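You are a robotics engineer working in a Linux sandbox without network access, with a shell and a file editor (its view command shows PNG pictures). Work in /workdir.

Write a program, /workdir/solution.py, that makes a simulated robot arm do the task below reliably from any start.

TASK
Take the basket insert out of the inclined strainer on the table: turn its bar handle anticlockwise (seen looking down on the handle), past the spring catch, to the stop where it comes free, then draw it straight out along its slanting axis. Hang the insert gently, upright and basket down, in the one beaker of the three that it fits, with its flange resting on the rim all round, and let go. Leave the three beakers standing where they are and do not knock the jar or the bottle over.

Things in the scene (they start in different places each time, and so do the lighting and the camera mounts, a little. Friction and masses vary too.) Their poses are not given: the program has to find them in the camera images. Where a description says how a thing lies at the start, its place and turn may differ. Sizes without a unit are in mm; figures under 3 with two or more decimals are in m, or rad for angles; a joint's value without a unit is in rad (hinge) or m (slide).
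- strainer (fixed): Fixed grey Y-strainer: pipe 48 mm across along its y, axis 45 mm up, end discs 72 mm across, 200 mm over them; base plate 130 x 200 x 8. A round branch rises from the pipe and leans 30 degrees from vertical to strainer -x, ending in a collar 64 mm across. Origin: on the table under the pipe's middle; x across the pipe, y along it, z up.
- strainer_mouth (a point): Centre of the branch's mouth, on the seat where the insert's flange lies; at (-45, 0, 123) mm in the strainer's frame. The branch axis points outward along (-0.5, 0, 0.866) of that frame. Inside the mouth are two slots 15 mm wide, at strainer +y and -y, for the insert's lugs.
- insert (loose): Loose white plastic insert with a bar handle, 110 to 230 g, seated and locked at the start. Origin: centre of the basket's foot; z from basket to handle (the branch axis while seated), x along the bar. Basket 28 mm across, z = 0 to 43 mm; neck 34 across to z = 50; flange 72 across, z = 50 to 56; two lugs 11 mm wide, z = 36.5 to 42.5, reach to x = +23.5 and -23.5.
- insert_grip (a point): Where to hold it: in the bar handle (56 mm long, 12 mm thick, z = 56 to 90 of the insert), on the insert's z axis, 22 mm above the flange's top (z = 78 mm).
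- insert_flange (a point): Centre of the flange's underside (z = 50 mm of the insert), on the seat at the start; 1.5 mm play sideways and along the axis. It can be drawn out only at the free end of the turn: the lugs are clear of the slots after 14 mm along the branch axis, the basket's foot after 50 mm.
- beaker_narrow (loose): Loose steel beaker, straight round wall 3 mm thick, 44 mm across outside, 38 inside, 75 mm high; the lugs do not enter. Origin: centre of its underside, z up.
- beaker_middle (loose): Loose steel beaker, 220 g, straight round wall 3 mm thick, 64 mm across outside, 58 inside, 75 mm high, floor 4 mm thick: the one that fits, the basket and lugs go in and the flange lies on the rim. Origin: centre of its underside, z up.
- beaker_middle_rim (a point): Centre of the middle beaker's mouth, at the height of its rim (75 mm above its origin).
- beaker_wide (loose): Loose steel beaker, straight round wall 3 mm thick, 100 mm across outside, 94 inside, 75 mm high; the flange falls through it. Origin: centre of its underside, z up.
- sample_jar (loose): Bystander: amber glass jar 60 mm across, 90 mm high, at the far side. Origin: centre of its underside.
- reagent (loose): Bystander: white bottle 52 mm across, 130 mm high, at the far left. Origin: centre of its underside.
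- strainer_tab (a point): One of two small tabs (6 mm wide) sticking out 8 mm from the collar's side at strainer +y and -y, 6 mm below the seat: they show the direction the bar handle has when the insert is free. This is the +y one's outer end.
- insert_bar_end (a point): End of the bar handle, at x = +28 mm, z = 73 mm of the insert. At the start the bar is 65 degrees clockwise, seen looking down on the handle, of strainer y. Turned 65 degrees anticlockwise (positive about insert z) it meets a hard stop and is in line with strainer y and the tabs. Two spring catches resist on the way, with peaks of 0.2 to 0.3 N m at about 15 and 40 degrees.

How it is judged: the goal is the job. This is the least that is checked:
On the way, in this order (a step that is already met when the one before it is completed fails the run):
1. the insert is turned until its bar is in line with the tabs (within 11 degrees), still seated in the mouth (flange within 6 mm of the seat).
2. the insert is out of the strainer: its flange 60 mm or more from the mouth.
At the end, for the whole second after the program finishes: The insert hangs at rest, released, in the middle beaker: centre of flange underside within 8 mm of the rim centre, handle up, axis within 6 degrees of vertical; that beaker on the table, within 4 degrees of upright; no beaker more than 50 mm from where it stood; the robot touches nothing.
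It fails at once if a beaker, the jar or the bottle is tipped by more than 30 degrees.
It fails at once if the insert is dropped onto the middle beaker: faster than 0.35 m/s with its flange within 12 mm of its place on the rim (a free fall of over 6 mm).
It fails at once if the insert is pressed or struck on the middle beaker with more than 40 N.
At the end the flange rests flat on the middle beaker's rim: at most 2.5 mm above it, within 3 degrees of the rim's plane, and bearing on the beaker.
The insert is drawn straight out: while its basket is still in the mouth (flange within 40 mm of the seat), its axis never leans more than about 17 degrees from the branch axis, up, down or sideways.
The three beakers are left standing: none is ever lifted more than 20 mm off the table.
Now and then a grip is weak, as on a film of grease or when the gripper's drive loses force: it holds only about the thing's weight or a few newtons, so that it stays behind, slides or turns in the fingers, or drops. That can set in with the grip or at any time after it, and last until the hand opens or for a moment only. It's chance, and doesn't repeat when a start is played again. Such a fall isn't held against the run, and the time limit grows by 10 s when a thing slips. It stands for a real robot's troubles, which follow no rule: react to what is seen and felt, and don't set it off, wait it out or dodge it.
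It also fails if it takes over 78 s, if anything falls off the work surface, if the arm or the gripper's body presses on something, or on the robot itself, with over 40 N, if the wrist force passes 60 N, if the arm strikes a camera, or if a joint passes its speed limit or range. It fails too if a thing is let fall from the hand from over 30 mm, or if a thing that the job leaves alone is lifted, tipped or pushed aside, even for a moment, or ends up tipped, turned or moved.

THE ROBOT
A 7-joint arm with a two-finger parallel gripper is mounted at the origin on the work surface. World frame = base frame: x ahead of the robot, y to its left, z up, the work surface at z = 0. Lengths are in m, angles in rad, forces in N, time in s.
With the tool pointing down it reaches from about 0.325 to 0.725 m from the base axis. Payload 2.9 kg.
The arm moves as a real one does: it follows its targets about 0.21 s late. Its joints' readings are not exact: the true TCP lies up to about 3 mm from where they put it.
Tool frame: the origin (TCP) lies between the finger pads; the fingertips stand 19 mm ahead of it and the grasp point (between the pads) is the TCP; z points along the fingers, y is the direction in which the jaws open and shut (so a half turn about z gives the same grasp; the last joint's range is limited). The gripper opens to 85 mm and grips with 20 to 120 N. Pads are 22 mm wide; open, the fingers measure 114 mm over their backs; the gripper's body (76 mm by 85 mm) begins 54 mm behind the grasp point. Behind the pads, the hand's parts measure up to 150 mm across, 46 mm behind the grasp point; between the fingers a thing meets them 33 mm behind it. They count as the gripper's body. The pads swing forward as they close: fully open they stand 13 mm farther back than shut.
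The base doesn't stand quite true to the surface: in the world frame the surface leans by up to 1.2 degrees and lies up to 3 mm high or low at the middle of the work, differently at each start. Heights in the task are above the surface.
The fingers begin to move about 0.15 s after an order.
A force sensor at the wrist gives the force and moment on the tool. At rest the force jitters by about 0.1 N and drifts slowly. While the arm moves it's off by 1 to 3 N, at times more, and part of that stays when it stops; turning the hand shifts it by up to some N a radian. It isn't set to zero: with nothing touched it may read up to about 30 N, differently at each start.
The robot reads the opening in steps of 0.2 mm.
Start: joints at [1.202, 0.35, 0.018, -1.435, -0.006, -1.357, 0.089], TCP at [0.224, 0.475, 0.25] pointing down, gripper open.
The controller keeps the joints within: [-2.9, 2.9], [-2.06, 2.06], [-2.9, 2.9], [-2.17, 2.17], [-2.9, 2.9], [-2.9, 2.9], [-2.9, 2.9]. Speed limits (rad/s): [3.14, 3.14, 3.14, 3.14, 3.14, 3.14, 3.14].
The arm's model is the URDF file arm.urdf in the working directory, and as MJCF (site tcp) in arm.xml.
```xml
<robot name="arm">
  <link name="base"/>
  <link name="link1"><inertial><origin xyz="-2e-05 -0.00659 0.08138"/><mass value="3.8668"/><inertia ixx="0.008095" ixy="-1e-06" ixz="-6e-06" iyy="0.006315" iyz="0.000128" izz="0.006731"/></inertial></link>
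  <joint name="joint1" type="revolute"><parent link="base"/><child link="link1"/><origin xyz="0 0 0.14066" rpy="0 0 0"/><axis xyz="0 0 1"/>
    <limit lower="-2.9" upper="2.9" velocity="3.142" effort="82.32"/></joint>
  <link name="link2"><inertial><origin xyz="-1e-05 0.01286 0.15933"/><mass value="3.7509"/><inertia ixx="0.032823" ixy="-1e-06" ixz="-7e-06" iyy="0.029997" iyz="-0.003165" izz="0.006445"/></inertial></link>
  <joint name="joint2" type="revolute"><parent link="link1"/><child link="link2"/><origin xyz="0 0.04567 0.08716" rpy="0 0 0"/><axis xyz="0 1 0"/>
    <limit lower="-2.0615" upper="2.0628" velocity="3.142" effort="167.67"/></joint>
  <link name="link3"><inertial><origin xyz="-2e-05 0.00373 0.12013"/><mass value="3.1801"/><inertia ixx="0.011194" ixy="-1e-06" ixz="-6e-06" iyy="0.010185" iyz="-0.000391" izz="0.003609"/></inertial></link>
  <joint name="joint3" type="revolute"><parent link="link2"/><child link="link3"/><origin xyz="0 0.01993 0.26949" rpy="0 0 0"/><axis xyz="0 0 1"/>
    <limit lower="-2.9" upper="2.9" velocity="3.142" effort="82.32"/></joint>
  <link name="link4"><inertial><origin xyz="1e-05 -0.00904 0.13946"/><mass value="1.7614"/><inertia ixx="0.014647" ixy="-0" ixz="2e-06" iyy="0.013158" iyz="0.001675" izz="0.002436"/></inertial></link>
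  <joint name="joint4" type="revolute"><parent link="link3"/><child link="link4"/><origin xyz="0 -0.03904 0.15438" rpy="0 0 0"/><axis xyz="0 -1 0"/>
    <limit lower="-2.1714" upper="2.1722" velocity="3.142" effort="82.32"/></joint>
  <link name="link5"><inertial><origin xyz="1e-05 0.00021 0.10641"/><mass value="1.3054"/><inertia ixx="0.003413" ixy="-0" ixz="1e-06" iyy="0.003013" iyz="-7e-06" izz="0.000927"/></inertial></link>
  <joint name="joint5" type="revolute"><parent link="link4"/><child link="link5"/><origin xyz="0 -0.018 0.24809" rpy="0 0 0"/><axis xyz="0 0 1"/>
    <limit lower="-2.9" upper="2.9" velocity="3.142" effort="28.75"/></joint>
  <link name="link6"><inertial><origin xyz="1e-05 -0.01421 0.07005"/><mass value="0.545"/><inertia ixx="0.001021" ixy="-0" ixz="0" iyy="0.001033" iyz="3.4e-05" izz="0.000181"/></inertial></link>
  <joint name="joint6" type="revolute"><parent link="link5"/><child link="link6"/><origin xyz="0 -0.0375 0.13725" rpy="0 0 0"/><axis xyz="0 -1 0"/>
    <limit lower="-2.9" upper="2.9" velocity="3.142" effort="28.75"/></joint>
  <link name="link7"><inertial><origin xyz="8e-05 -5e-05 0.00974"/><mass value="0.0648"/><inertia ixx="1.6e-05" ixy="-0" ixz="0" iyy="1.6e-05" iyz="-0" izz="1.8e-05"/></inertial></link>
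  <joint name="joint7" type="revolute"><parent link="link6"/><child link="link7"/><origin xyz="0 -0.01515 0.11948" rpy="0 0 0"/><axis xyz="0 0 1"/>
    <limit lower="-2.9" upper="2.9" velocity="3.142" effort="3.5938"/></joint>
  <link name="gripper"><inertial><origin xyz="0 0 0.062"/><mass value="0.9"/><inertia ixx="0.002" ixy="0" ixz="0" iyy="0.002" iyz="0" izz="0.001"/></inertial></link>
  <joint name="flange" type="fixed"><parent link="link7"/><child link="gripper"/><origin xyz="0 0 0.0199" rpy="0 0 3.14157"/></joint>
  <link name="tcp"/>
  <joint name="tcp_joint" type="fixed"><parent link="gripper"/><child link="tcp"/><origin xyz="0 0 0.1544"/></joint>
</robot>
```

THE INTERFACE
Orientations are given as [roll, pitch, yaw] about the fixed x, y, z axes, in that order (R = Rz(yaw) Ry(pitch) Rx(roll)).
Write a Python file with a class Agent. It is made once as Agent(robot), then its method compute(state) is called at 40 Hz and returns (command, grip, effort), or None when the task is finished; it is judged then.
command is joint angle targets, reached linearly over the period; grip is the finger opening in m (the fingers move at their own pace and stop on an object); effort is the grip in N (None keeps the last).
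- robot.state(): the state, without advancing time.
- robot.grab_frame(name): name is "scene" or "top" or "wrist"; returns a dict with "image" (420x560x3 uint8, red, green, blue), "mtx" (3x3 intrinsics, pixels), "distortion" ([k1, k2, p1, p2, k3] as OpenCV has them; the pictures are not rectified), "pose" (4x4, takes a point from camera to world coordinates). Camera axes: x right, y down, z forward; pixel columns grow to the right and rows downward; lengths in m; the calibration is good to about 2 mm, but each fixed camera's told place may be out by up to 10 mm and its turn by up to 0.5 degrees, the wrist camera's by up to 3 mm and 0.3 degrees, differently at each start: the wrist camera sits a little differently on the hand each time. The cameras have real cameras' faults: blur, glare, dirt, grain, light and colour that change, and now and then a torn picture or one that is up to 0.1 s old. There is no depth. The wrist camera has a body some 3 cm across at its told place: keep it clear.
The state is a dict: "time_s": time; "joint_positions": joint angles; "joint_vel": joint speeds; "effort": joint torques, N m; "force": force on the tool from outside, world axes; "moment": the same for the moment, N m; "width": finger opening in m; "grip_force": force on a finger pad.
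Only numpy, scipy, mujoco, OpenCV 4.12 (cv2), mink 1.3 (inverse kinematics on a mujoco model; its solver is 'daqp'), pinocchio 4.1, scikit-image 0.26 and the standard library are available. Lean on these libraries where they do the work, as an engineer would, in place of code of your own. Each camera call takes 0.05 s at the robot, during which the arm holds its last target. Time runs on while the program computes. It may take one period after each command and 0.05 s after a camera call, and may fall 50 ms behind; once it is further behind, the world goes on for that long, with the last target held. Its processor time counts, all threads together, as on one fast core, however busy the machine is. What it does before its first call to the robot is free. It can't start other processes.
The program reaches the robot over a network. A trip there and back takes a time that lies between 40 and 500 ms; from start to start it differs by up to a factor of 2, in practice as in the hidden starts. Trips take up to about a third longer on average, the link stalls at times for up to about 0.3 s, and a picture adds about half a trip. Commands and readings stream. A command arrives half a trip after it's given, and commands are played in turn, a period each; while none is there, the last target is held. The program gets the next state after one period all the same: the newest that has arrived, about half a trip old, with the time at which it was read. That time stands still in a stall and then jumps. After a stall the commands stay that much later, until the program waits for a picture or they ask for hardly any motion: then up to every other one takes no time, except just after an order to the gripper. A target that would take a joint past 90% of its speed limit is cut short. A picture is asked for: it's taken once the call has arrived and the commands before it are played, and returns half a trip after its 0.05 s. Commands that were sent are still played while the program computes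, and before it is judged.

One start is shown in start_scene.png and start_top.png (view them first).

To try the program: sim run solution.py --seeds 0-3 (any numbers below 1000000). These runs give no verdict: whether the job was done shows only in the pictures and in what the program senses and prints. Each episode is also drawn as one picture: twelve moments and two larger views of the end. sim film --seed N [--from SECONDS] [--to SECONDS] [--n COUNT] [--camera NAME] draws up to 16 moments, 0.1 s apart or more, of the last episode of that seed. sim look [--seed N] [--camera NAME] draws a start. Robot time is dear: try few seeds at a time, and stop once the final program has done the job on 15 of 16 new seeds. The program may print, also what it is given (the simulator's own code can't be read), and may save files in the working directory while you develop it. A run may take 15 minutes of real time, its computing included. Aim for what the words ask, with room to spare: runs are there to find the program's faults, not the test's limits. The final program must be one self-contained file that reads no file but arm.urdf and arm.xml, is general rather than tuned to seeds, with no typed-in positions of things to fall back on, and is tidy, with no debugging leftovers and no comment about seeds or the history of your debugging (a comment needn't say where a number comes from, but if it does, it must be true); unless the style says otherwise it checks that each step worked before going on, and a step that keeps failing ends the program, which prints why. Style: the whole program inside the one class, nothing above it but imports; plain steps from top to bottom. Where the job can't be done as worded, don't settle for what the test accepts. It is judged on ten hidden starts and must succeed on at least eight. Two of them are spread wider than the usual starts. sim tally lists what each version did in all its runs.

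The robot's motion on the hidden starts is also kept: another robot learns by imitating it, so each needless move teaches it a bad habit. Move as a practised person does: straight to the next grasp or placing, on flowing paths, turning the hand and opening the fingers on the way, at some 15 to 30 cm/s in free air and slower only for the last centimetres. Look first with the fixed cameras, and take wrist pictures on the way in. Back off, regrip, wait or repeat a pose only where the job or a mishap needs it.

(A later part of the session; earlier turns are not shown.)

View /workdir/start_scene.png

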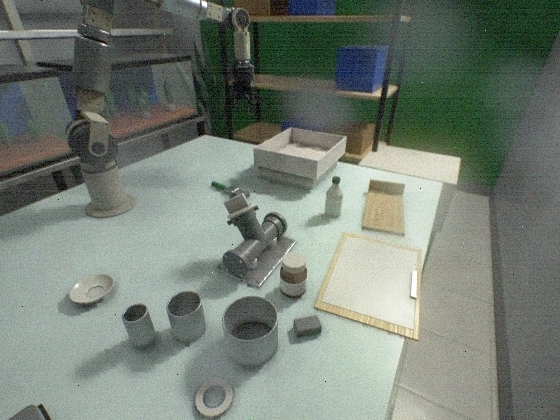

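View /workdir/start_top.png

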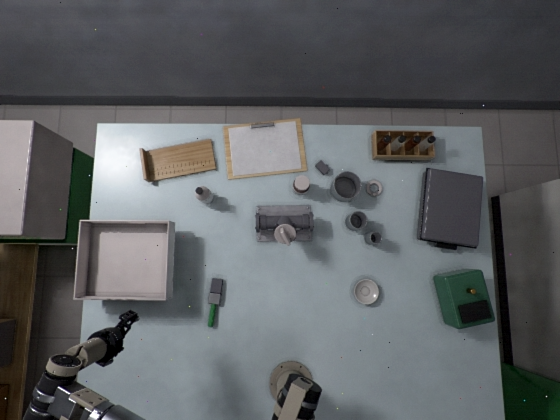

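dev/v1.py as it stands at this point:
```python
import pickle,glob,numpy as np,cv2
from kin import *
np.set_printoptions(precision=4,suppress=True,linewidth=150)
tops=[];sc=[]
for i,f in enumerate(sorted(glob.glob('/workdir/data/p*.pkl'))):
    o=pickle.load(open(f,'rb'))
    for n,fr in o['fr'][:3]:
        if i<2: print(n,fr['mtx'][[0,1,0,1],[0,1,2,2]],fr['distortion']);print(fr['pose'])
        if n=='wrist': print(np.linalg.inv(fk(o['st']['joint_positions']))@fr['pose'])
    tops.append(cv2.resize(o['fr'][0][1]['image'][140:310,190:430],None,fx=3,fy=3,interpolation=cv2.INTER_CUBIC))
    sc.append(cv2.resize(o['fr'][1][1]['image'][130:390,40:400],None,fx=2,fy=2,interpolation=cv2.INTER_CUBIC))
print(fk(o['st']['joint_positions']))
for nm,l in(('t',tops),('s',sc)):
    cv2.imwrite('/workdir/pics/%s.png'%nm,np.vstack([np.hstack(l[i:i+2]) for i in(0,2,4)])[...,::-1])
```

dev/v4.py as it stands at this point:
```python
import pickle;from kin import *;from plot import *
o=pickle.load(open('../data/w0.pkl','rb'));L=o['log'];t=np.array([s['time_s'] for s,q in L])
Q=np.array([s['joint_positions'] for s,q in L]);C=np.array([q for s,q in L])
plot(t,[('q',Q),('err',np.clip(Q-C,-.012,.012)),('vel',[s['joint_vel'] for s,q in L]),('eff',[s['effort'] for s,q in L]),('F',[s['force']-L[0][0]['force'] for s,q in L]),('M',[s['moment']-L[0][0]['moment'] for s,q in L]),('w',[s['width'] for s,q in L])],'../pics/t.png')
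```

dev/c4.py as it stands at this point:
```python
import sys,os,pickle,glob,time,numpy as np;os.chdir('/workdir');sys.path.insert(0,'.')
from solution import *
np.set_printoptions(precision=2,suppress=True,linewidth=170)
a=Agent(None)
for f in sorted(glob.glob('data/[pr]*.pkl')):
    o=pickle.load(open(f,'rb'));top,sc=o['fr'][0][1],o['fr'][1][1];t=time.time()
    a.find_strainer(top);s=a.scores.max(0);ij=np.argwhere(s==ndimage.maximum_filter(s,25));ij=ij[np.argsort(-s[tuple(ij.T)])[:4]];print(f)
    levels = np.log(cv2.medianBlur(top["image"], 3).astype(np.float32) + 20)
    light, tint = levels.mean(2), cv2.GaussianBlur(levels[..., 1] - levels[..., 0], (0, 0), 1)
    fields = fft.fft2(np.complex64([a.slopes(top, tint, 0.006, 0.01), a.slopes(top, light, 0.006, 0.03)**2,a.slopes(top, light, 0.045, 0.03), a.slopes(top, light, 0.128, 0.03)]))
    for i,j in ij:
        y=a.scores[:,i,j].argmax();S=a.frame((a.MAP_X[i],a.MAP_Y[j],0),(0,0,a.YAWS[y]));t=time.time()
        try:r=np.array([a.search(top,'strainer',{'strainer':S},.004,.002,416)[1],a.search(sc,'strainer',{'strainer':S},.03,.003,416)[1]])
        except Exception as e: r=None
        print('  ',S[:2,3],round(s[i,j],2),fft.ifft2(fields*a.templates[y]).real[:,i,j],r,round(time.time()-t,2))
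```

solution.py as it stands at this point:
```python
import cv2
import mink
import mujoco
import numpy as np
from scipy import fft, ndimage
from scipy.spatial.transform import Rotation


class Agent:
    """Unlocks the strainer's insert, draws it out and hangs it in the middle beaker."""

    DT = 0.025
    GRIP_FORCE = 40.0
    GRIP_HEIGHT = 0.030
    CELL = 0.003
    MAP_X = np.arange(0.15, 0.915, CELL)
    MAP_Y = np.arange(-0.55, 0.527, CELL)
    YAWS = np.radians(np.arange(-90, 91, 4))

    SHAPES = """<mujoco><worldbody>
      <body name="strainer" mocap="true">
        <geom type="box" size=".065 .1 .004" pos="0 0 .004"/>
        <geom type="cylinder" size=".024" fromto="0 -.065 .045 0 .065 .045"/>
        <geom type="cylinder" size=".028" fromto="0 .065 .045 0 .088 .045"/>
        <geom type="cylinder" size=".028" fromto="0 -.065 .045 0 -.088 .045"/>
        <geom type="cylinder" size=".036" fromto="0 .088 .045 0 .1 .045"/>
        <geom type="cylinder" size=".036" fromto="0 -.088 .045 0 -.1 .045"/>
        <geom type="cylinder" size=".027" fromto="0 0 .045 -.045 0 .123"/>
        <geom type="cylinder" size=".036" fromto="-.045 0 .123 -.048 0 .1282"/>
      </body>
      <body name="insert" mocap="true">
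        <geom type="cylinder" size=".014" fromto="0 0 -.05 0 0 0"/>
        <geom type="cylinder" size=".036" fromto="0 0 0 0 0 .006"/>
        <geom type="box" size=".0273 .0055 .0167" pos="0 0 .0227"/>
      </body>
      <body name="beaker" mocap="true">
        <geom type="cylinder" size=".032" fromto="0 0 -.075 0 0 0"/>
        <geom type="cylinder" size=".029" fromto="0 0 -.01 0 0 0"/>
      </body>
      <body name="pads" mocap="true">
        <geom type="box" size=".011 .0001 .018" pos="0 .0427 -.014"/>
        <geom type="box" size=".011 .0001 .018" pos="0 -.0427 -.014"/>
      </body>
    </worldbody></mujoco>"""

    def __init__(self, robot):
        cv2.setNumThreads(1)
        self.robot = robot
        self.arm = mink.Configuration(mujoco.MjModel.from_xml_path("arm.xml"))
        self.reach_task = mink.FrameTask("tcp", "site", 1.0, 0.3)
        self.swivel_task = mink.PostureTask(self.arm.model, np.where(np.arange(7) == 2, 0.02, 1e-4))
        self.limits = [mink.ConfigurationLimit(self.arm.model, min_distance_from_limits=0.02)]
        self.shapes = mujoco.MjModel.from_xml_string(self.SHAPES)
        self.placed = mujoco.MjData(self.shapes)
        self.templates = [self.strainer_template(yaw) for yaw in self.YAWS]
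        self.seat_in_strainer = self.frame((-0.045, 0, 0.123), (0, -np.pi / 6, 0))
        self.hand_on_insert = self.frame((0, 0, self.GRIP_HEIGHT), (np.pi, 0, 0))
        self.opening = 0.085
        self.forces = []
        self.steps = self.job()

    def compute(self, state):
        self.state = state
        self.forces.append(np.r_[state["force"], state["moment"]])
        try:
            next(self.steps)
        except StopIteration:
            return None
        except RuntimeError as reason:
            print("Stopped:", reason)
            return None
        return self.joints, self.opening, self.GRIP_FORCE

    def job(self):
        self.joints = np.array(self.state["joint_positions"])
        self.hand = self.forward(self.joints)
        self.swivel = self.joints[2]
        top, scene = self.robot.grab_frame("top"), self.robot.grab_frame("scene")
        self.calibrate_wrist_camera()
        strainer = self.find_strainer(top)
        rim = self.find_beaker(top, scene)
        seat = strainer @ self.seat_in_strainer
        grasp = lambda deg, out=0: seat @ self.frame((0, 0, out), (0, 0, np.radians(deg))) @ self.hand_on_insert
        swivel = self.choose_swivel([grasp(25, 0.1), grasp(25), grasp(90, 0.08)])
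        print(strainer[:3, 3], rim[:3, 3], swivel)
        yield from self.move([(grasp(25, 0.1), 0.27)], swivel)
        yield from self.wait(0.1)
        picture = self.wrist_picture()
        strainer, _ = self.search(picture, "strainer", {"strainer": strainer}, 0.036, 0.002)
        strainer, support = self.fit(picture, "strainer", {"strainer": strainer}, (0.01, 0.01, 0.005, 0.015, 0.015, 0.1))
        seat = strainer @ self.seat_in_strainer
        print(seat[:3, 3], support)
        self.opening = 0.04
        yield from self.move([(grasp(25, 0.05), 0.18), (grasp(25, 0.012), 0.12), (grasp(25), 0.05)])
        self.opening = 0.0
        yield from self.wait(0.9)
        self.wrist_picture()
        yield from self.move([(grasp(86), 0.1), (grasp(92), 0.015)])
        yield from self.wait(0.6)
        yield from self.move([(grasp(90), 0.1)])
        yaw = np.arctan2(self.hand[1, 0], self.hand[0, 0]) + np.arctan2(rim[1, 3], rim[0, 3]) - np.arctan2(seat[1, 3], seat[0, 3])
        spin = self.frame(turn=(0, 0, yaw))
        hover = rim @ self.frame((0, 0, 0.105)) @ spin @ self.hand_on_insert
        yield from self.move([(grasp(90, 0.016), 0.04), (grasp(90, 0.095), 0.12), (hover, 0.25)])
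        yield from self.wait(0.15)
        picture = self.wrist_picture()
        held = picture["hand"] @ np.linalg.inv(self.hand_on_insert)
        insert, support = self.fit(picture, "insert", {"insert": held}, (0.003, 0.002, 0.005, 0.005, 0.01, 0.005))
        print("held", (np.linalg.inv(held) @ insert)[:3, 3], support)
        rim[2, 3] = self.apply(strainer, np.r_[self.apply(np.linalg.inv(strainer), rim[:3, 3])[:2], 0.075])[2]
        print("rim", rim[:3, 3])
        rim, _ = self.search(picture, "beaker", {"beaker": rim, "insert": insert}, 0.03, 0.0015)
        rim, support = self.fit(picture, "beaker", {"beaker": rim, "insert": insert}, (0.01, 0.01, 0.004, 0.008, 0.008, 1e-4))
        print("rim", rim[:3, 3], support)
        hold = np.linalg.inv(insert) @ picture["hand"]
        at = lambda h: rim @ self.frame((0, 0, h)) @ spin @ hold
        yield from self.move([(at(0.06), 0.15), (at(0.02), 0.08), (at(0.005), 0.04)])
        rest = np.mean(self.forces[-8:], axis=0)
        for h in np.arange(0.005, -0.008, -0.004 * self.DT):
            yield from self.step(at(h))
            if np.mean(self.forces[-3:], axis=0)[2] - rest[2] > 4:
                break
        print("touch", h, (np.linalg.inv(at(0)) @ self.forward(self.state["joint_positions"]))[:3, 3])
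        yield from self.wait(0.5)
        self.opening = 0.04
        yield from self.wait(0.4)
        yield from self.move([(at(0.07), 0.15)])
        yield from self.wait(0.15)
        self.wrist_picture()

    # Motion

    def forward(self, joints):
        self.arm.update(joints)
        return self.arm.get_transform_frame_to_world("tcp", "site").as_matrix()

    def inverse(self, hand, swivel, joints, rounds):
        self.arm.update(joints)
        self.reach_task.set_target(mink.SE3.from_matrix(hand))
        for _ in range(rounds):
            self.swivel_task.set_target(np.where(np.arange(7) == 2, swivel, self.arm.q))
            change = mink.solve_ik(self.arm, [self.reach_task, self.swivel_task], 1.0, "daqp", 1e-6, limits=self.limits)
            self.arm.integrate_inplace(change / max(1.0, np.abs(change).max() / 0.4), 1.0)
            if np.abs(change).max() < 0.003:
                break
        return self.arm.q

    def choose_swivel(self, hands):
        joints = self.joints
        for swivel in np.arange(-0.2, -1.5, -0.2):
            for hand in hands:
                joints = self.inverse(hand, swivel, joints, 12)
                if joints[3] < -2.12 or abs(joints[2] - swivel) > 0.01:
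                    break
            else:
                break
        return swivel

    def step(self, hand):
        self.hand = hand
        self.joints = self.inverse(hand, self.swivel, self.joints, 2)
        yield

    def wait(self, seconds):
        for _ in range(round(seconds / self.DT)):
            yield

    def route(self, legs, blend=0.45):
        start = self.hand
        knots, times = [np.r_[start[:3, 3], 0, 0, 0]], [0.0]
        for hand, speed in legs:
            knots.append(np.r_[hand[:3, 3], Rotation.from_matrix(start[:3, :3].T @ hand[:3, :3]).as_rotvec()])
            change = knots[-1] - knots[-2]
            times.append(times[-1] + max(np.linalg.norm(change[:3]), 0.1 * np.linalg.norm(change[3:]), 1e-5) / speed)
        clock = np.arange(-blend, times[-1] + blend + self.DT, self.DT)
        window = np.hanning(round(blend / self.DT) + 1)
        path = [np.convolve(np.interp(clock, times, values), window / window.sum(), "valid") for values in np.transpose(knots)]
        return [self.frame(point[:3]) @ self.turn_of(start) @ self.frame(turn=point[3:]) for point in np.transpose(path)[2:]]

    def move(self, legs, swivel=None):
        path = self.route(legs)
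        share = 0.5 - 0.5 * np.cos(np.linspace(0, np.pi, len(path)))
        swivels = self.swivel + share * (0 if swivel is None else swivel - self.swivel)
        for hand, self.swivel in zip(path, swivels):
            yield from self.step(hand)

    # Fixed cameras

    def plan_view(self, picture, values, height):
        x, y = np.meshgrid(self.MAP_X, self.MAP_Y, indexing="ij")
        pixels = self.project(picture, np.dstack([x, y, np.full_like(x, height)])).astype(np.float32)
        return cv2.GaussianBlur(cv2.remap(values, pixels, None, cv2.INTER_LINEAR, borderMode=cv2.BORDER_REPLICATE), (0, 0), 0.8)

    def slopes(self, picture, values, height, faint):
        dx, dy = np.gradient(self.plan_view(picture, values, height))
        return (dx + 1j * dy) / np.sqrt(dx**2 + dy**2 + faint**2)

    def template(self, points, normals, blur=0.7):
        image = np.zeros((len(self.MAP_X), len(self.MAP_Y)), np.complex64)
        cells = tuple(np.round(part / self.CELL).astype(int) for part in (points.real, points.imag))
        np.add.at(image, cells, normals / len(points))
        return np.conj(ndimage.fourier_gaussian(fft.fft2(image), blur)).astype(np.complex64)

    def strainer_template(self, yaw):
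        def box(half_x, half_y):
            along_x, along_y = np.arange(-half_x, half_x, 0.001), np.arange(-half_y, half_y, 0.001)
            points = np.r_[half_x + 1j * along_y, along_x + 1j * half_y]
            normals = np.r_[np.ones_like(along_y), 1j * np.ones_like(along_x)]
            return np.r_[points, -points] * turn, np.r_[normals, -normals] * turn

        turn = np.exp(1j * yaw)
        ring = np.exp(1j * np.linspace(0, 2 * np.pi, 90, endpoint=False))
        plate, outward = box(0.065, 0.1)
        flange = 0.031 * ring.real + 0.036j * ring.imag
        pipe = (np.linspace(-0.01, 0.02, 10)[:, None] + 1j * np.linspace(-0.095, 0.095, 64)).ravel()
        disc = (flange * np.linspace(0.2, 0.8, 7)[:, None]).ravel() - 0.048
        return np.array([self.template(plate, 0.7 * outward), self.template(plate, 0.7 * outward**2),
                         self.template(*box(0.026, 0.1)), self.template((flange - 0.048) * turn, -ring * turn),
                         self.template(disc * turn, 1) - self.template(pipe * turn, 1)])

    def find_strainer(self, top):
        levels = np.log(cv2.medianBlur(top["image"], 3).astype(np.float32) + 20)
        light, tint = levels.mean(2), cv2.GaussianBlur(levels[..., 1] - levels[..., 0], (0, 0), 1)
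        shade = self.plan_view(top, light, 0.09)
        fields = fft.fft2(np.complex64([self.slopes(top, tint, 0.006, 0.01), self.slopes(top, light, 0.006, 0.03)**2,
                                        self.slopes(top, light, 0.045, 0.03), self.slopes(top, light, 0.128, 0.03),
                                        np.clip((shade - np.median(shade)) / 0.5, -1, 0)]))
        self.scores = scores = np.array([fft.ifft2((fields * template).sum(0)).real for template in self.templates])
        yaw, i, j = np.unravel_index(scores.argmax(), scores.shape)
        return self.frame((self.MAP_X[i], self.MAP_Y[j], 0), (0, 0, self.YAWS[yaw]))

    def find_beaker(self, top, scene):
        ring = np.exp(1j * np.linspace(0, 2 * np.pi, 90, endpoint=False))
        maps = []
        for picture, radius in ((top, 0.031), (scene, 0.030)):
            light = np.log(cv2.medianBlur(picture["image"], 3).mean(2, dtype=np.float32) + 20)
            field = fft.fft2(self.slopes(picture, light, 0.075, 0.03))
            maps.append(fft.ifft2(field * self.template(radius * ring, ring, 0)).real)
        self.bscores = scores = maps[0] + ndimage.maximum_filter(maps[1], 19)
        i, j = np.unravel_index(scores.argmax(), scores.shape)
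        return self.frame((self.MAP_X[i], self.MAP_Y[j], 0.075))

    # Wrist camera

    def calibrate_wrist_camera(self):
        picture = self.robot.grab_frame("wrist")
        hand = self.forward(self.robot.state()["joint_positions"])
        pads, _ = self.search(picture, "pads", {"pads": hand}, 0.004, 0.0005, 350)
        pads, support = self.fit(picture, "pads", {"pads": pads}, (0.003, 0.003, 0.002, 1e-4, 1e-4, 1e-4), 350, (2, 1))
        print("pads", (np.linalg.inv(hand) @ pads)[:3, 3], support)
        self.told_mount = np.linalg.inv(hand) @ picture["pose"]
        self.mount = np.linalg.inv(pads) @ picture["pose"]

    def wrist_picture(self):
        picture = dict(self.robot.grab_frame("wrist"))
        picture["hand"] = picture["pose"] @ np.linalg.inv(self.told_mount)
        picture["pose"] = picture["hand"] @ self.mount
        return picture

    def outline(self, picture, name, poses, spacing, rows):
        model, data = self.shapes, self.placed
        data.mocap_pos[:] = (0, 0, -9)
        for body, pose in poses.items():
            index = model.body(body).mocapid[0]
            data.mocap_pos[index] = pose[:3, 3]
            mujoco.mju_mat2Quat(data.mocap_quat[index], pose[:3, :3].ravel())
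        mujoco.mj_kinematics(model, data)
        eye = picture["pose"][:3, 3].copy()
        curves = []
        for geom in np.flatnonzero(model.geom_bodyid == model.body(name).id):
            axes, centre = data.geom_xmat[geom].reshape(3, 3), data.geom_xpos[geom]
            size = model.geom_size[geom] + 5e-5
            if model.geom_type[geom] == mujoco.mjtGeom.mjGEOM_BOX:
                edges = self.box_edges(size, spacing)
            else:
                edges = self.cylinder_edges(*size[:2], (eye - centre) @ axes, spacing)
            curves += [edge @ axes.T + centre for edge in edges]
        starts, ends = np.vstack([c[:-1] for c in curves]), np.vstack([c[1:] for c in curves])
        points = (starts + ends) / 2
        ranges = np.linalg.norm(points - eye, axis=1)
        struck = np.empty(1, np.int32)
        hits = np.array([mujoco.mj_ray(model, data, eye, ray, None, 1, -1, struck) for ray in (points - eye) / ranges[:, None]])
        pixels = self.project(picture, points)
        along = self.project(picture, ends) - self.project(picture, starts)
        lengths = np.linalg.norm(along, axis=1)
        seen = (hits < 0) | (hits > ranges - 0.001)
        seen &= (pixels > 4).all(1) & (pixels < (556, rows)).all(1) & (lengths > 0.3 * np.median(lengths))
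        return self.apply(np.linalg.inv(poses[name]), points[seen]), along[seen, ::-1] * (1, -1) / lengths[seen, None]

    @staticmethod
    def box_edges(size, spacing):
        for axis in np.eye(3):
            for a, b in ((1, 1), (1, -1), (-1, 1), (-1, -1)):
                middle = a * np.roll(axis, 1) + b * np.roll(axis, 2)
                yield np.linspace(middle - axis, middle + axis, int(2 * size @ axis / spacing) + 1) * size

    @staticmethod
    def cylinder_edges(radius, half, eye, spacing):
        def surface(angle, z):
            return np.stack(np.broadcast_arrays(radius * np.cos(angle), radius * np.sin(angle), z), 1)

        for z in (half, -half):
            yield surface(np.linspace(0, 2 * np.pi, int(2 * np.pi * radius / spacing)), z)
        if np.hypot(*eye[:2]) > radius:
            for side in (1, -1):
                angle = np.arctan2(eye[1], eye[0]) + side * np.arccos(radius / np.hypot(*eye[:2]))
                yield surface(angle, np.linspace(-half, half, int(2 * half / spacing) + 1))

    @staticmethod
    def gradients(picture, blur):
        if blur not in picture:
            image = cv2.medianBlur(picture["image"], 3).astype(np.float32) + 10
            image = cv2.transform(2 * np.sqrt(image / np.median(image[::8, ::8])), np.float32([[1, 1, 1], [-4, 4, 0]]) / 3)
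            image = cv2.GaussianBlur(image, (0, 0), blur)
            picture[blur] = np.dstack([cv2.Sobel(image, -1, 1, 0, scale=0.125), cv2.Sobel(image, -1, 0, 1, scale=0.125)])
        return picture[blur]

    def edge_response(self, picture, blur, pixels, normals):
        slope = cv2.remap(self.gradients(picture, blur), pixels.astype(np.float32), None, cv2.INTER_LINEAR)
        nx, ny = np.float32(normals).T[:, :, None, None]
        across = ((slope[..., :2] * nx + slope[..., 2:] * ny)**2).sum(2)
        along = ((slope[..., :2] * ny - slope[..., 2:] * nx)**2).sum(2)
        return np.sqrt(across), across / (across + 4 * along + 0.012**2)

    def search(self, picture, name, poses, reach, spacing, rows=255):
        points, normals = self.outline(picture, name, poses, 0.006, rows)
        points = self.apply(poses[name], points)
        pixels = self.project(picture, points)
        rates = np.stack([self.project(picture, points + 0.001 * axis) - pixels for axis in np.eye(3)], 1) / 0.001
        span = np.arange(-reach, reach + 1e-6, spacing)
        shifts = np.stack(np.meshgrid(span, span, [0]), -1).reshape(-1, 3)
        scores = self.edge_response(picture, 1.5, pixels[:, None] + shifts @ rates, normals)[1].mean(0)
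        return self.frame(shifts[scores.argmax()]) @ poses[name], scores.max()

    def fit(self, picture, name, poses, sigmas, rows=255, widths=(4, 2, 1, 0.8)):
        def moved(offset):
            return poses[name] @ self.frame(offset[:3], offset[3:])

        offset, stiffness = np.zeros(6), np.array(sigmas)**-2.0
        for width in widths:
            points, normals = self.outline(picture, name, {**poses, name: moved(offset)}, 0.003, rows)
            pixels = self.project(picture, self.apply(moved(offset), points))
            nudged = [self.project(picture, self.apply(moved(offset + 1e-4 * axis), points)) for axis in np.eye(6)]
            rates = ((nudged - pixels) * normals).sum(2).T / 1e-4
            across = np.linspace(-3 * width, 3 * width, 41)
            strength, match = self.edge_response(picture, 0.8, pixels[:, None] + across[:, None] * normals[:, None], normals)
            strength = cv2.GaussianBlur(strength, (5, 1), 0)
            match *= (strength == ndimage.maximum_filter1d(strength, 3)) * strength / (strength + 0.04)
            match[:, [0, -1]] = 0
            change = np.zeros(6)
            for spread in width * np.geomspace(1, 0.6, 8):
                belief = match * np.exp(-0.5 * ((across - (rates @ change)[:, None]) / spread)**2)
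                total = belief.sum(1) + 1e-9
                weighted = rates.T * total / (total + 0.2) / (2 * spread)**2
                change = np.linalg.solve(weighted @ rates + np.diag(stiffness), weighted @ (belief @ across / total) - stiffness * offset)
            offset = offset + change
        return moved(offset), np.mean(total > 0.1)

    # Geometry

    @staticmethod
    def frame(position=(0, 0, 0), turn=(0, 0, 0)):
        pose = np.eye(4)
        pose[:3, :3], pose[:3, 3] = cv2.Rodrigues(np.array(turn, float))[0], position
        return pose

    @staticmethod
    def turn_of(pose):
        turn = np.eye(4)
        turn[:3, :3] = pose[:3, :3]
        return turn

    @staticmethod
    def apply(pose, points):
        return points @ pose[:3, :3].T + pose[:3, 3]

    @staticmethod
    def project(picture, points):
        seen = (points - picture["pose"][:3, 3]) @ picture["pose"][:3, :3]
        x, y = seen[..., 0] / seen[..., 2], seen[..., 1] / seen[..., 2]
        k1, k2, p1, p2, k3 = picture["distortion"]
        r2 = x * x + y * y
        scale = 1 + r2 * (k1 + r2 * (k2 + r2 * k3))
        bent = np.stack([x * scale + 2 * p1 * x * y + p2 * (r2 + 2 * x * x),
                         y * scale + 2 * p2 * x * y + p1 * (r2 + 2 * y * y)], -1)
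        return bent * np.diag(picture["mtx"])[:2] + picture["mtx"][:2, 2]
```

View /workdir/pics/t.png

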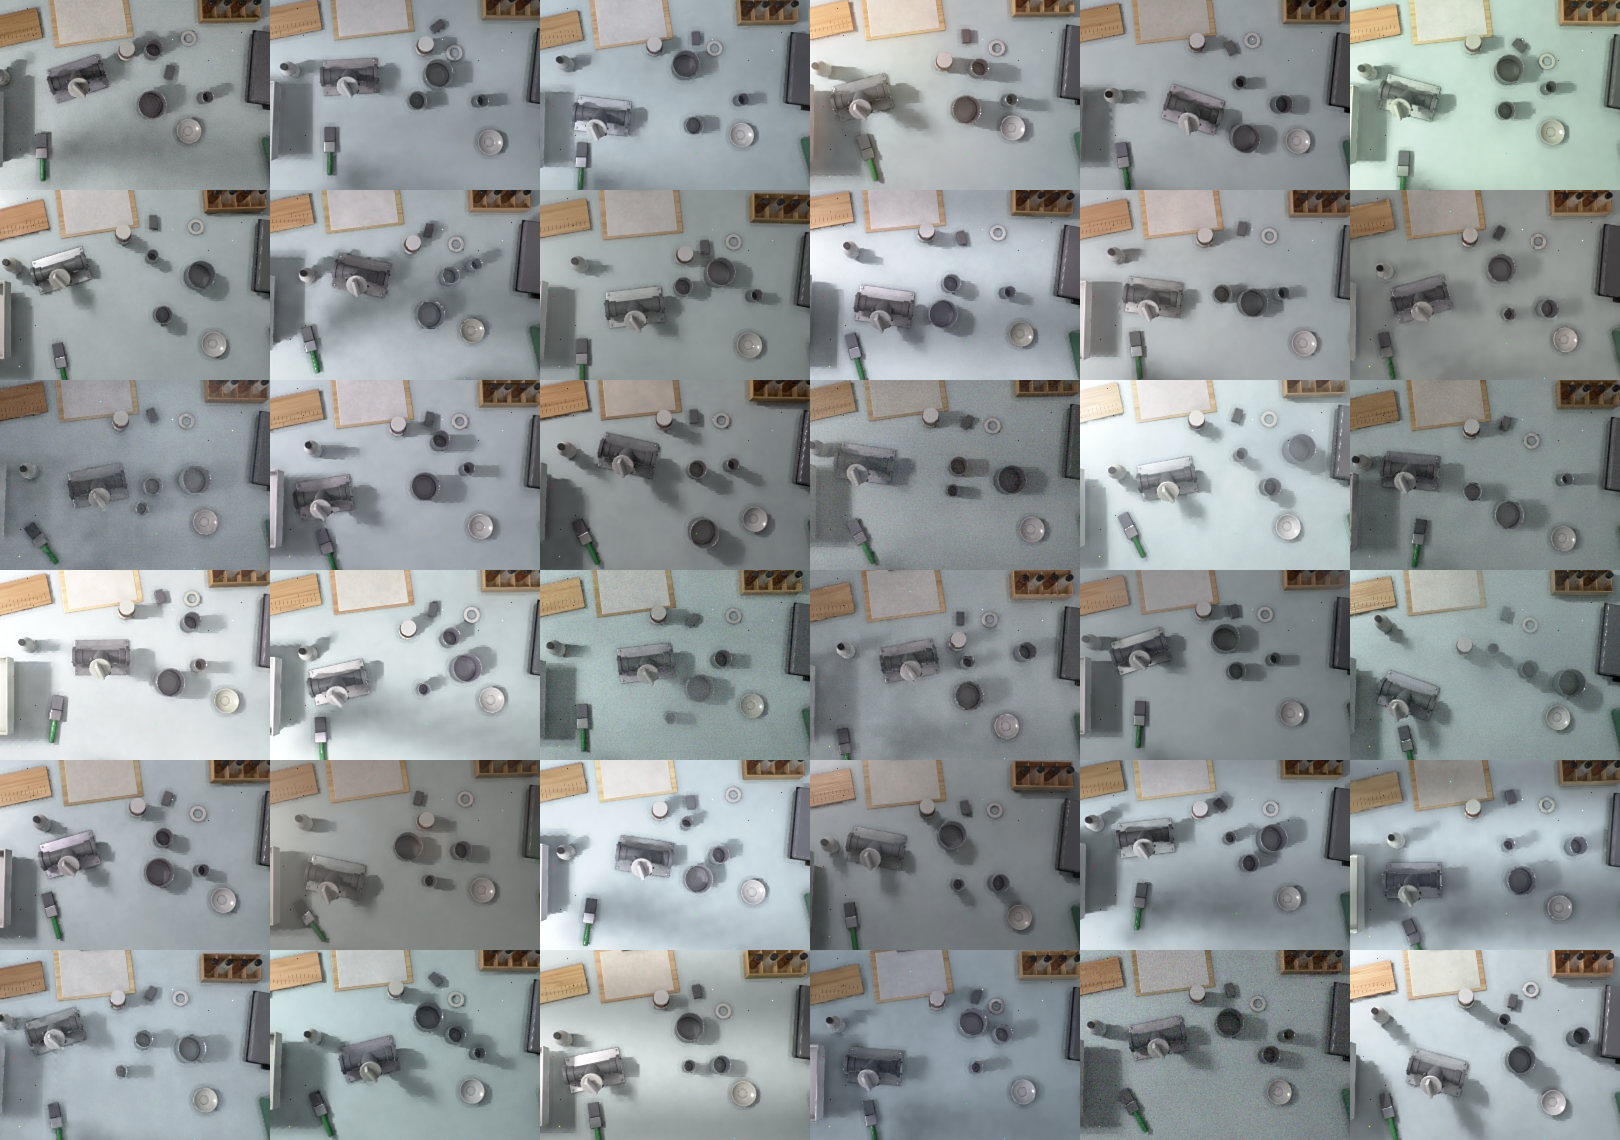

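```bash
cd /workdir; cat > dev/c5.py <<'E'
import sys,os,pickle,glob,time,numpy as np;os.chdir('/workdir');sys.path.insert(0,'.')
from solution import *
np.set_printoptions(precision=2,suppress=True,linewidth=170)
Agent.YAWS=np.radians(np.arange(-60,61,4));a=Agent(None)
tops=[pickle.load(open(f,'rb'))['fr'][0][1] for f in sorted(glob.glob('data/p*.pkl'))]
tops+=[dict(tops[0],image=cv2.imread(f)[...,::-1].copy()) for f in sorted(glob.glob('data/look/top*'))]
combos={'sum':lambda c:c[0]+c[1]+c[2]+c[3],'prod3':lambda c:np.cbrt((c[0]+c[1]).clip(0)*c[2].clip(0)*c[3].clip(0)),'prod2':lambda c:np.sqrt((c[0]+c[1]).clip(0)*(c[2]+c[3]).clip(0)),
'prod2d':lambda c:np.sqrt((c[0]+c[1]).clip(0)*(c[2]+c[3]+c[4]).clip(0)),
'prod4':lambda c:((c[0]+c[1]).clip(0)*c[2].clip(0)*c[3].clip(0)*c[4].clip(0))**.25,'prod3d':lambda c:np.cbrt((c[0]+c[1]).clip(0)*c[2].clip(0)*(c[3]+c[4]).clip(0))}
R={k:[] for k in combos};ims=[]
for top in tops:
    levels = np.log(cv2.medianBlur(top["image"], 3).astype(np.float32) + 20)
    light, tint = levels.mean(2), cv2.GaussianBlur(levels[..., 1] - levels[..., 0], (0, 0), 1);shade=a.plan_view(top,light,.09)
    fields = fft.fft2(np.complex64([a.slopes(top, tint, 0.006, 0.01), a.slopes(top, light, 0.006, 0.03)**2,a.slopes(top, light, 0.045, 0.03), a.slopes(top, light, 0.128, 0.03),np.clip((shade-np.median(shade))/.5,-1,0)]))
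    c=np.array([fft.ifft2(fields*t).real for t in a.templates]).swapaxes(0,1)
    for k,f in combos.items():
        S=f(c);s=S.max(0);i,j=np.unravel_index(s.argmax(),s.shape);b=s.max();s[max(0,i-12):i+12,max(0,j-12):j+12]=0;R[k].append((i,j,S[:,i,j].argmax(),b,s.max()/b))
ref=np.median([R[k] for k in R],0)
for k in R:
    r=np.array(R[k]);print(k,np.flatnonzero(abs(r-ref)[:,:2].max(1)>4),np.sort(r[:,4])[-6:],np.median(r[:,4]),np.sort(r[:,3])[:3])
for top,r in zip(tops,R['prod3d']):
    S=a.frame((a.MAP_X[r[0]],a.MAP_Y[r[1]],0),(0,0,a.YAWS[r[2]]));im=top['image'].copy()
    cv2.polylines(im,[np.int32(a.project(top,a.apply(S,np.array([[1,1,0],[1,-1,0],[-1,-1,0],[-1,1,0]])*[.065,.1,0]))+.5)],True,(255,0,0));ims.append(im[160:290,170:350,::-1])
ims+=[ims[0]*0]*2
cv2.imwrite('pics/t.png',np.vstack([np.hstack(ims[i:i+8]) for i in range(0,48,8)]))
E
python dev/c5.py
```

View /workdir/pics/t.png

```text
sum [] [0.87 0.91 0.92 0.93 0.94 0.99] 0.6739579141139984 [1.12 1.26 1.28]
prod3 [] [0.84 0.86 0.86 0.88 0.9  0.92] 0.6307038962841034 [0.35 0.4  0.4 ]
prod2 [14 33] [0.86 0.89 0.91 0.94 0.97 0.99] 0.6475010514259338 [0.49 0.57 0.58]
prod2d [] [0.81 0.81 0.84 0.93 0.94 0.96] 0.6816024780273438 [0.59 0.6  0.64]
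prod4 [ 0 31] [0.91 0.92 0.94 0.94 0.99 1.  ] 0.7289864420890808 [0.36 0.36 0.37]
prod3d [] [0.82 0.86 0.87 0.87 0.88 0.91] 0.6890439391136169 [0.44 0.47 0.49]
```

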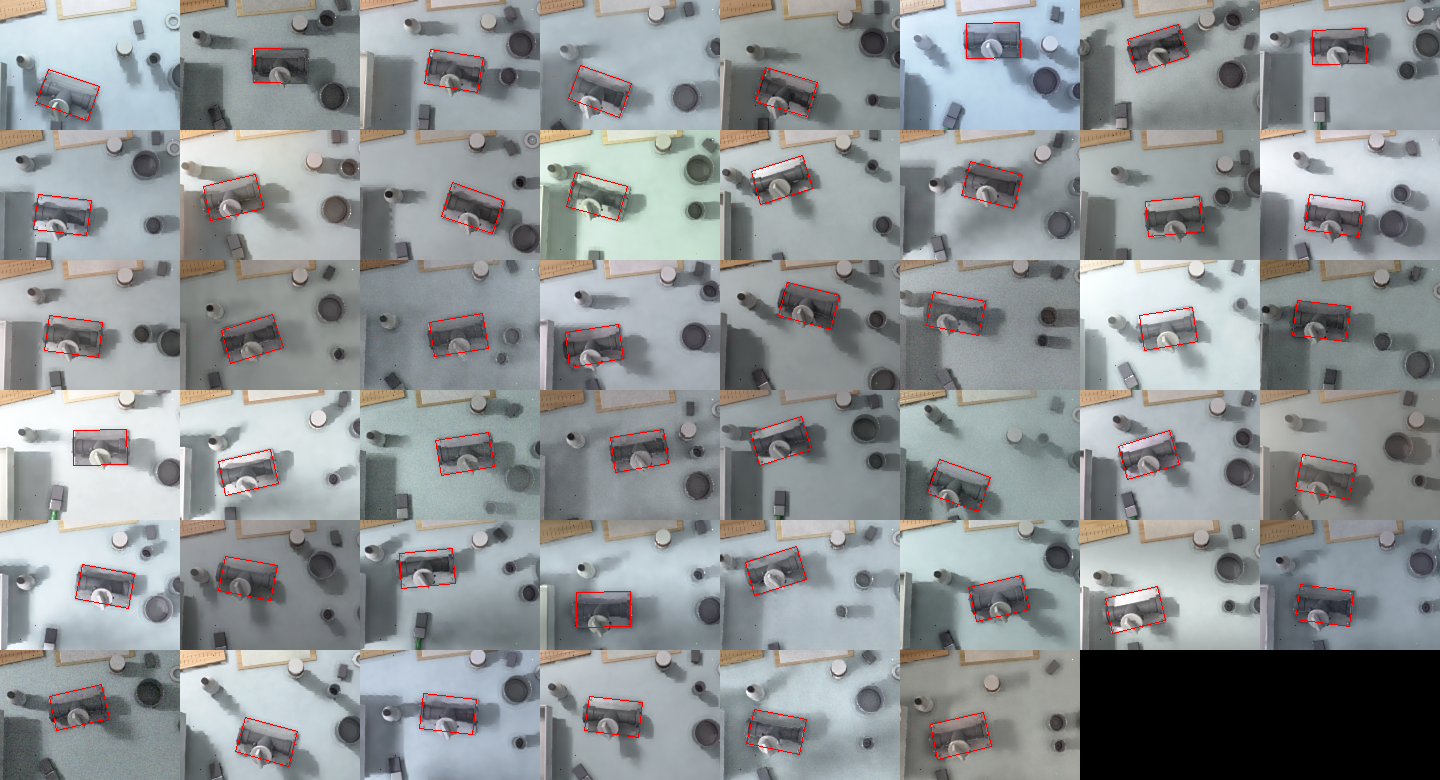

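```bash
cd /workdir; python - <<'E'
s=open('solution.py').read()
s=s.replace("YAWS = np.radians(np.arange(-90, 91, 4))","YAWS = np.radians(np.arange(-60, 61, 4))\n    LOCKED, FREE = np.radians(25), np.radians(90)")
a=s.index('    def job(');b=s.index('    # Motion')
s=s[:a]+'''    def job(self):
        self.joints = np.array(self.state["joint_positions"])
        self.hand, self.swivel = self.forward(self.joints), self.joints[2]
        top, scene = self.robot.grab_frame("top"), self.robot.grab_frame("scene")
        self.calibrate_wrist_camera()
        self.rims = self.find_beakers(top, scene)
        yield from self.approach_strainer(self.find_strainers(top, scene))
        angle = self.LOCKED
        for _ in range(4):
            yield from self.grip_in_strainer(angle)
            yield from self.unlock(angle)
            if (yield from self.draw_and_carry()) and (yield from self.hang()):
                yield from self.release()
                return
            print("lost", self.state["time_s"])
            self.opening = 0.05
            yield from self.move([(self.on_axis(self.FREE, 0.1), 0.25)])
            yield from self.wait(0.3)
            self.wrist_picture()
            self.robot.grab_frame("top"), self.robot.grab_frame("scene")
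            return

    def approach_strainer(self, candidates):
        for strainer in candidates:
            self.seat = strainer @ self.seat_in_strainer
            view = self.on_axis(self.LOCKED, 0.1)
            swivel = self.choose_swivel([self.on_axis(self.LOCKED), view])
            print("strainer", strainer[:3, 3], swivel)
            yield from self.move([(view, 0.27)], swivel)
            yield from self.wait(0.15)
            for _ in range(2):
                picture = self.wrist_picture()
                found, _ = self.search(picture, "strainer", {"strainer": strainer}, 0.036, 0.002)
                found, support = self.fit(picture, "strainer", {"strainer": found}, (0.01, 0.01, 0.005, 0.015, 0.015, 0.1))
                print("seat", (found @ self.seat_in_strainer)[:3, 3], support)
                if support > 0.35:
                    self.strainer, self.seat = found, found @ self.seat_in_strainer
                    return
        raise RuntimeError("the wrist camera cannot make out the strainer")

    def on_axis(self, angle, out=0.0):
        return self.seat @ self.frame((0, 0, out), (0, 0, angle)) @ self.hand_on_insert

    def grip_in_strainer(self, angle):
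        self.opening = 0.04
        yield from self.move([(self.on_axis(angle, 0.05), 0.18), (self.on_axis(angle, 0.012), 0.12), (self.on_axis(angle), 0.05)])
        yield from self.close()

    def close(self):
        for _ in range(3):
            self.opening = 0.0
            if (yield from self.wait(1.6, self.firm)):
                return
            print("weak", self.state["width"], self.state["grip_force"])
            yield from self.open()
        raise RuntimeError("the fingers do not get a firm grip on the bar")

    def open(self):
        self.opening = 0.045
        if not (yield from self.wait(2.0, lambda: self.state["width"] > 0.024 and self.state["grip_force"] < 1)):
            raise RuntimeError("the fingers do not open")

    def firm(self):
        return 0.009 < self.state["width"] < 0.014 and self.state["grip_force"] > 0.5 * self.GRIP_FORCE

    def empty(self):
        return self.state["width"] < 0.007

    def hand_angle(self):
        hand = np.linalg.inv(self.seat) @ self.forward(self.state["joint_positions"])
        return np.arctan2(hand[1, 0], hand[0, 0])

    def unlock(self, angle):
        for _ in range(4):
            legs = [(self.on_axis(self.FREE - 0.05), 0.1), (self.on_axis(self.FREE + 0.035), 0.03)]
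            slipped = yield from self.move(legs, until=lambda: not self.firm())
            if not slipped:
                yield from self.wait(1.2, lambda: not self.firm() or self.hand_angle() > self.FREE - 0.015)
                print("turned", np.degrees(self.hand_angle()))
                if self.firm() and self.hand_angle() > self.FREE - 0.06:
                    return
            angle = self.hand_angle()
            print("slip in turn", self.state["time_s"], np.degrees(angle))
            self.opening = 0.045
            yield from self.move([(self.on_axis(angle), 0.1)])
            yield from self.open()
            yield from self.close()
        raise RuntimeError("the insert does not turn to its stop")

    def draw_and_carry(self):
        rim = self.rims[0]
        way = rim[:3, 3] - self.on_axis(self.FREE, 0.095)[:3, 3]
        self.spin = self.frame(turn=(0, 0, np.arctan2(way[1], way[0]) + 1.2))
        rest = self.force(4)
        axis = self.seat[:3, 2]
        legs = [(self.on_axis(self.FREE + 0.02, 0.003), 0.025), (self.on_axis(self.FREE, 0.016), 0.04),
                (self.on_axis(self.FREE, 0.095), 0.12), (self.beaker_view(rim), 0.25)]
        return not (yield from self.move(legs, until=lambda: self.empty() or (rest - self.force()) @ axis > 40))

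    def beaker_view(self, rim):
        return rim @ self.spin @ self.frame((-0.022, 0.056, 0.125)) @ self.hand_on_insert

    def hang(self):
        yield from self.wait(0.2)
        picture = self.wrist_picture()
        held = picture["hand"] @ np.linalg.inv(self.hand_on_insert)
        insert, support = self.fit(picture, "insert", {"insert": held}, (0.003, 0.002, 0.005, 0.005, 0.01, 0.005))
        print("held", (np.linalg.inv(held) @ insert)[:3, 3], support)
        rim = self.rims[0]
        rim = self.strainer @ self.frame(np.r_[self.apply(np.linalg.inv(self.strainer), rim[:3, 3])[:2], 0.075]) @ np.linalg.inv(self.turn_of(self.strainer))
        print("rim", rim[:3, 3])
        rim, _ = self.search(picture, "beaker", {"beaker": rim, "insert": insert}, 0.036, 0.0015)
        rim, support = self.fit(picture, "beaker", {"beaker": rim, "insert": insert}, (0.01, 0.01, 0.005, 0.008, 0.008, 1e-4))
        print("rim", rim[:3, 3], support)
        self.rim = rim
        hold = np.linalg.inv(insert) @ picture["hand"]
        at = lambda h: rim @ self.frame((0, 0, h)) @ self.spin @ hold
        rest = self.force(8)
        touch = lambda: self.empty() or self.force()[2] - rest[2] > 4
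        legs = [(at(0.075), 0.18), (at(0.02), 0.09), (at(0.005), 0.04), (at(-0.01), 0.007)]
        felt = yield from self.move(legs, until=touch)
        hand = self.forward(self.state["joint_positions"])
        print("touch", felt, self.state["time_s"], (np.linalg.inv(rim) @ hand @ np.linalg.inv(hold))[:3, 3])
        if self.empty():
            return False
        yield from self.move([(at((np.linalg.inv(rim) @ hand @ np.linalg.inv(hold))[2, 3]), 0.05)], blend=0.2)
        return True

    def release(self):
        yield from self.open()
        yield from self.move([(self.frame((0, 0, 0.08)) @ self.hand, 0.16)])
        yield from self.wait(0.1)
        picture = self.wrist_picture()
        insert, support = self.fit(picture, "insert", {"insert": self.rim @ self.spin}, (0.005, 0.005, 0.005, 0.02, 0.02, 0.05))
        print("end", (np.linalg.inv(self.rim) @ insert)[:3, 3], support)

    def force(self, count=3):
        return np.mean(self.forces[-count:], axis=0)

'''+s[b:]
s=s.replace('np.r_[state["force"], state["moment"]]','np.array(state["force"])')
s=s.replace('''    def wait(self, seconds):
        for _ in range(round(seconds / self.DT)):
            yield
''','''    def wait(self, seconds, until=lambda: False):
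        for _ in range(round(seconds / self.DT)):
            yield
            if until():
                return True
        return False
''')
s=s.replace("def route(self, legs, blend=0.45):","def route(self, legs, blend):")
s=s.replace('''    def move(self, legs, swivel=None):
        path = self.route(legs)''','''    def move(self, legs, swivel=None, until=lambda: False, blend=0.5):
        path = self.route(legs, blend)''')
s=s.replace('''            yield from self.step(hand)

''','''            yield from self.step(hand)
            if until():
                return True
        return False

''')
s=s.replace("def find_strainer(self, top):","def find_strainers(self, top, scene):").replace("def find_beaker(","def find_beakers(")
a=s.index('        self.scores = scores');b=s.index('    def find_beakers')
s=s[:a]+'''        scores = []
        for template in self.templates:
            cues = fields * template
            plate, pipe, flange = np.maximum(fft.ifft2([cues[0] + cues[1], cues[2], cues[3] + cues[4]]).real, 0)
            scores.append(plate * pipe * flange)
        ranked = []
        for i, j in self.peaks(np.max(scores, axis=0)):
            by_yaw = [score[i, j] for score in scores]
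            strainer = self.frame((self.MAP_X[i], self.MAP_Y[j], 0), (0, 0, self.YAWS[np.argmax(by_yaw)]))
            _, match = self.search(scene, "strainer", {"strainer": strainer}, 0.03, 0.003, 416)
            ranked.append((max(by_yaw) * match, strainer))
        self.ranked = ranked
        return [strainer for _, strainer in sorted(ranked, key=lambda entry: -entry[0])]

    def peaks(self, scores):
        distance = np.hypot(self.MAP_X[:, None], self.MAP_Y)
        cells = np.argwhere((scores == ndimage.maximum_filter(scores, 21)) & (distance > 0.28) & (distance < 0.82))
        return cells[np.argsort(-scores[tuple(cells.T)])[:3]]

'''+s[b:]
s=s.replace('''        i, j = np.unravel_index(scores.argmax(), scores.shape)
        return self.frame((self.MAP_X[i], self.MAP_Y[j], 0.075))''','''        return [self.frame((self.MAP_X[i], self.MAP_Y[j], 0.075)) for i, j in self.peaks(scores)]''')
s=s.replace('''        points = self.apply(poses[name], points)
        pixels = self.project(picture, points)
        rates = np.stack''','''        if len(points) < 10:
            return poses[name], 0.0
        points = self.apply(poses[name], points)
        pixels = self.project(picture, points)
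        rates = np.stack''')
s=s.replace('''0.003, rows)
            pixels''','''0.003, rows)
            if len(points) < 10:
                return poses[name], 0.0
            pixels''')
open('solution.py','w').write(s)
E
cat > dev/c3.py <<'E'
import sys,os,pickle,glob,time,numpy as np;os.chdir('/workdir');sys.path.insert(0,'.')
from solution import *
np.set_printoptions(precision=3,suppress=True,linewidth=170)
a=Agent(None)
for f in sorted(glob.glob('data/[pr]*.pkl')):
    o=pickle.load(open(f,'rb'));top,sc=o['fr'][0][1],o['fr'][1][1];t=time.time()
    S=a.find_strainers(top,sc)[0];t1=time.time();B=a.find_beakers(top,sc)[0]
    print(f,S[:2,3],round(np.degrees(np.arctan2(S[1,0],S[0,0]))),np.array([r[0] for r in a.ranked]),B[:2,3],a.bscores[tuple(a.peaks(a.bscores).T)],round(t1-t,2),round(time.time()-t1,2))
E
OMP_NUM_THREADS=1 python dev/c3.py
```

```text
data/p0_1108.pkl [0.441 0.215] -20 [0.043 0.026 0.015] [ 0.366 -0.229] [1.887 1.395 1.335] 0.37 0.06
data/p1_1107.pkl [0.555 0.071] 0 [0.246 0.022 0.02 ] [ 0.723 -0.094] [1.857 1.486 1.425] 0.38 0.04
data/p2_1106.pkl [0.507 0.119] -8 [0.129 0.038 0.029] [ 0.489 -0.076] [1.839 1.591 1.468] 0.35 0.05
data/p3_1110.pkl [0.462 0.221] -20 [0.146 0.048 0.021] [ 0.612 -0.199] [1.883 1.409 1.291] 0.47 0.06
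data/p4_2063.pkl [0.45  0.221] -16 [0.234 0.053 0.05 ] [ 0.573 -0.196] [1.852 1.47  1.443] 0.39 0.04
data/p5_2066.pkl [0.633 0.101] 0 [0.176 0.015 0.024] [ 0.441 -0.199] [1.906 1.381 1.349] 0.36 0.06
data/r_1.03_-6.66.pkl [0.441 0.215] -20 [0.043 0.026 0.015] [ 0.366 -0.229] [1.887 1.395 1.335] 0.52 0.06
data/r_3.64_6.97.pkl [0.462 0.221] -20 [0.146 0.048 0.021] [ 0.612 -0.199] [1.883 1.409 1.291] 0.58 0.08
```

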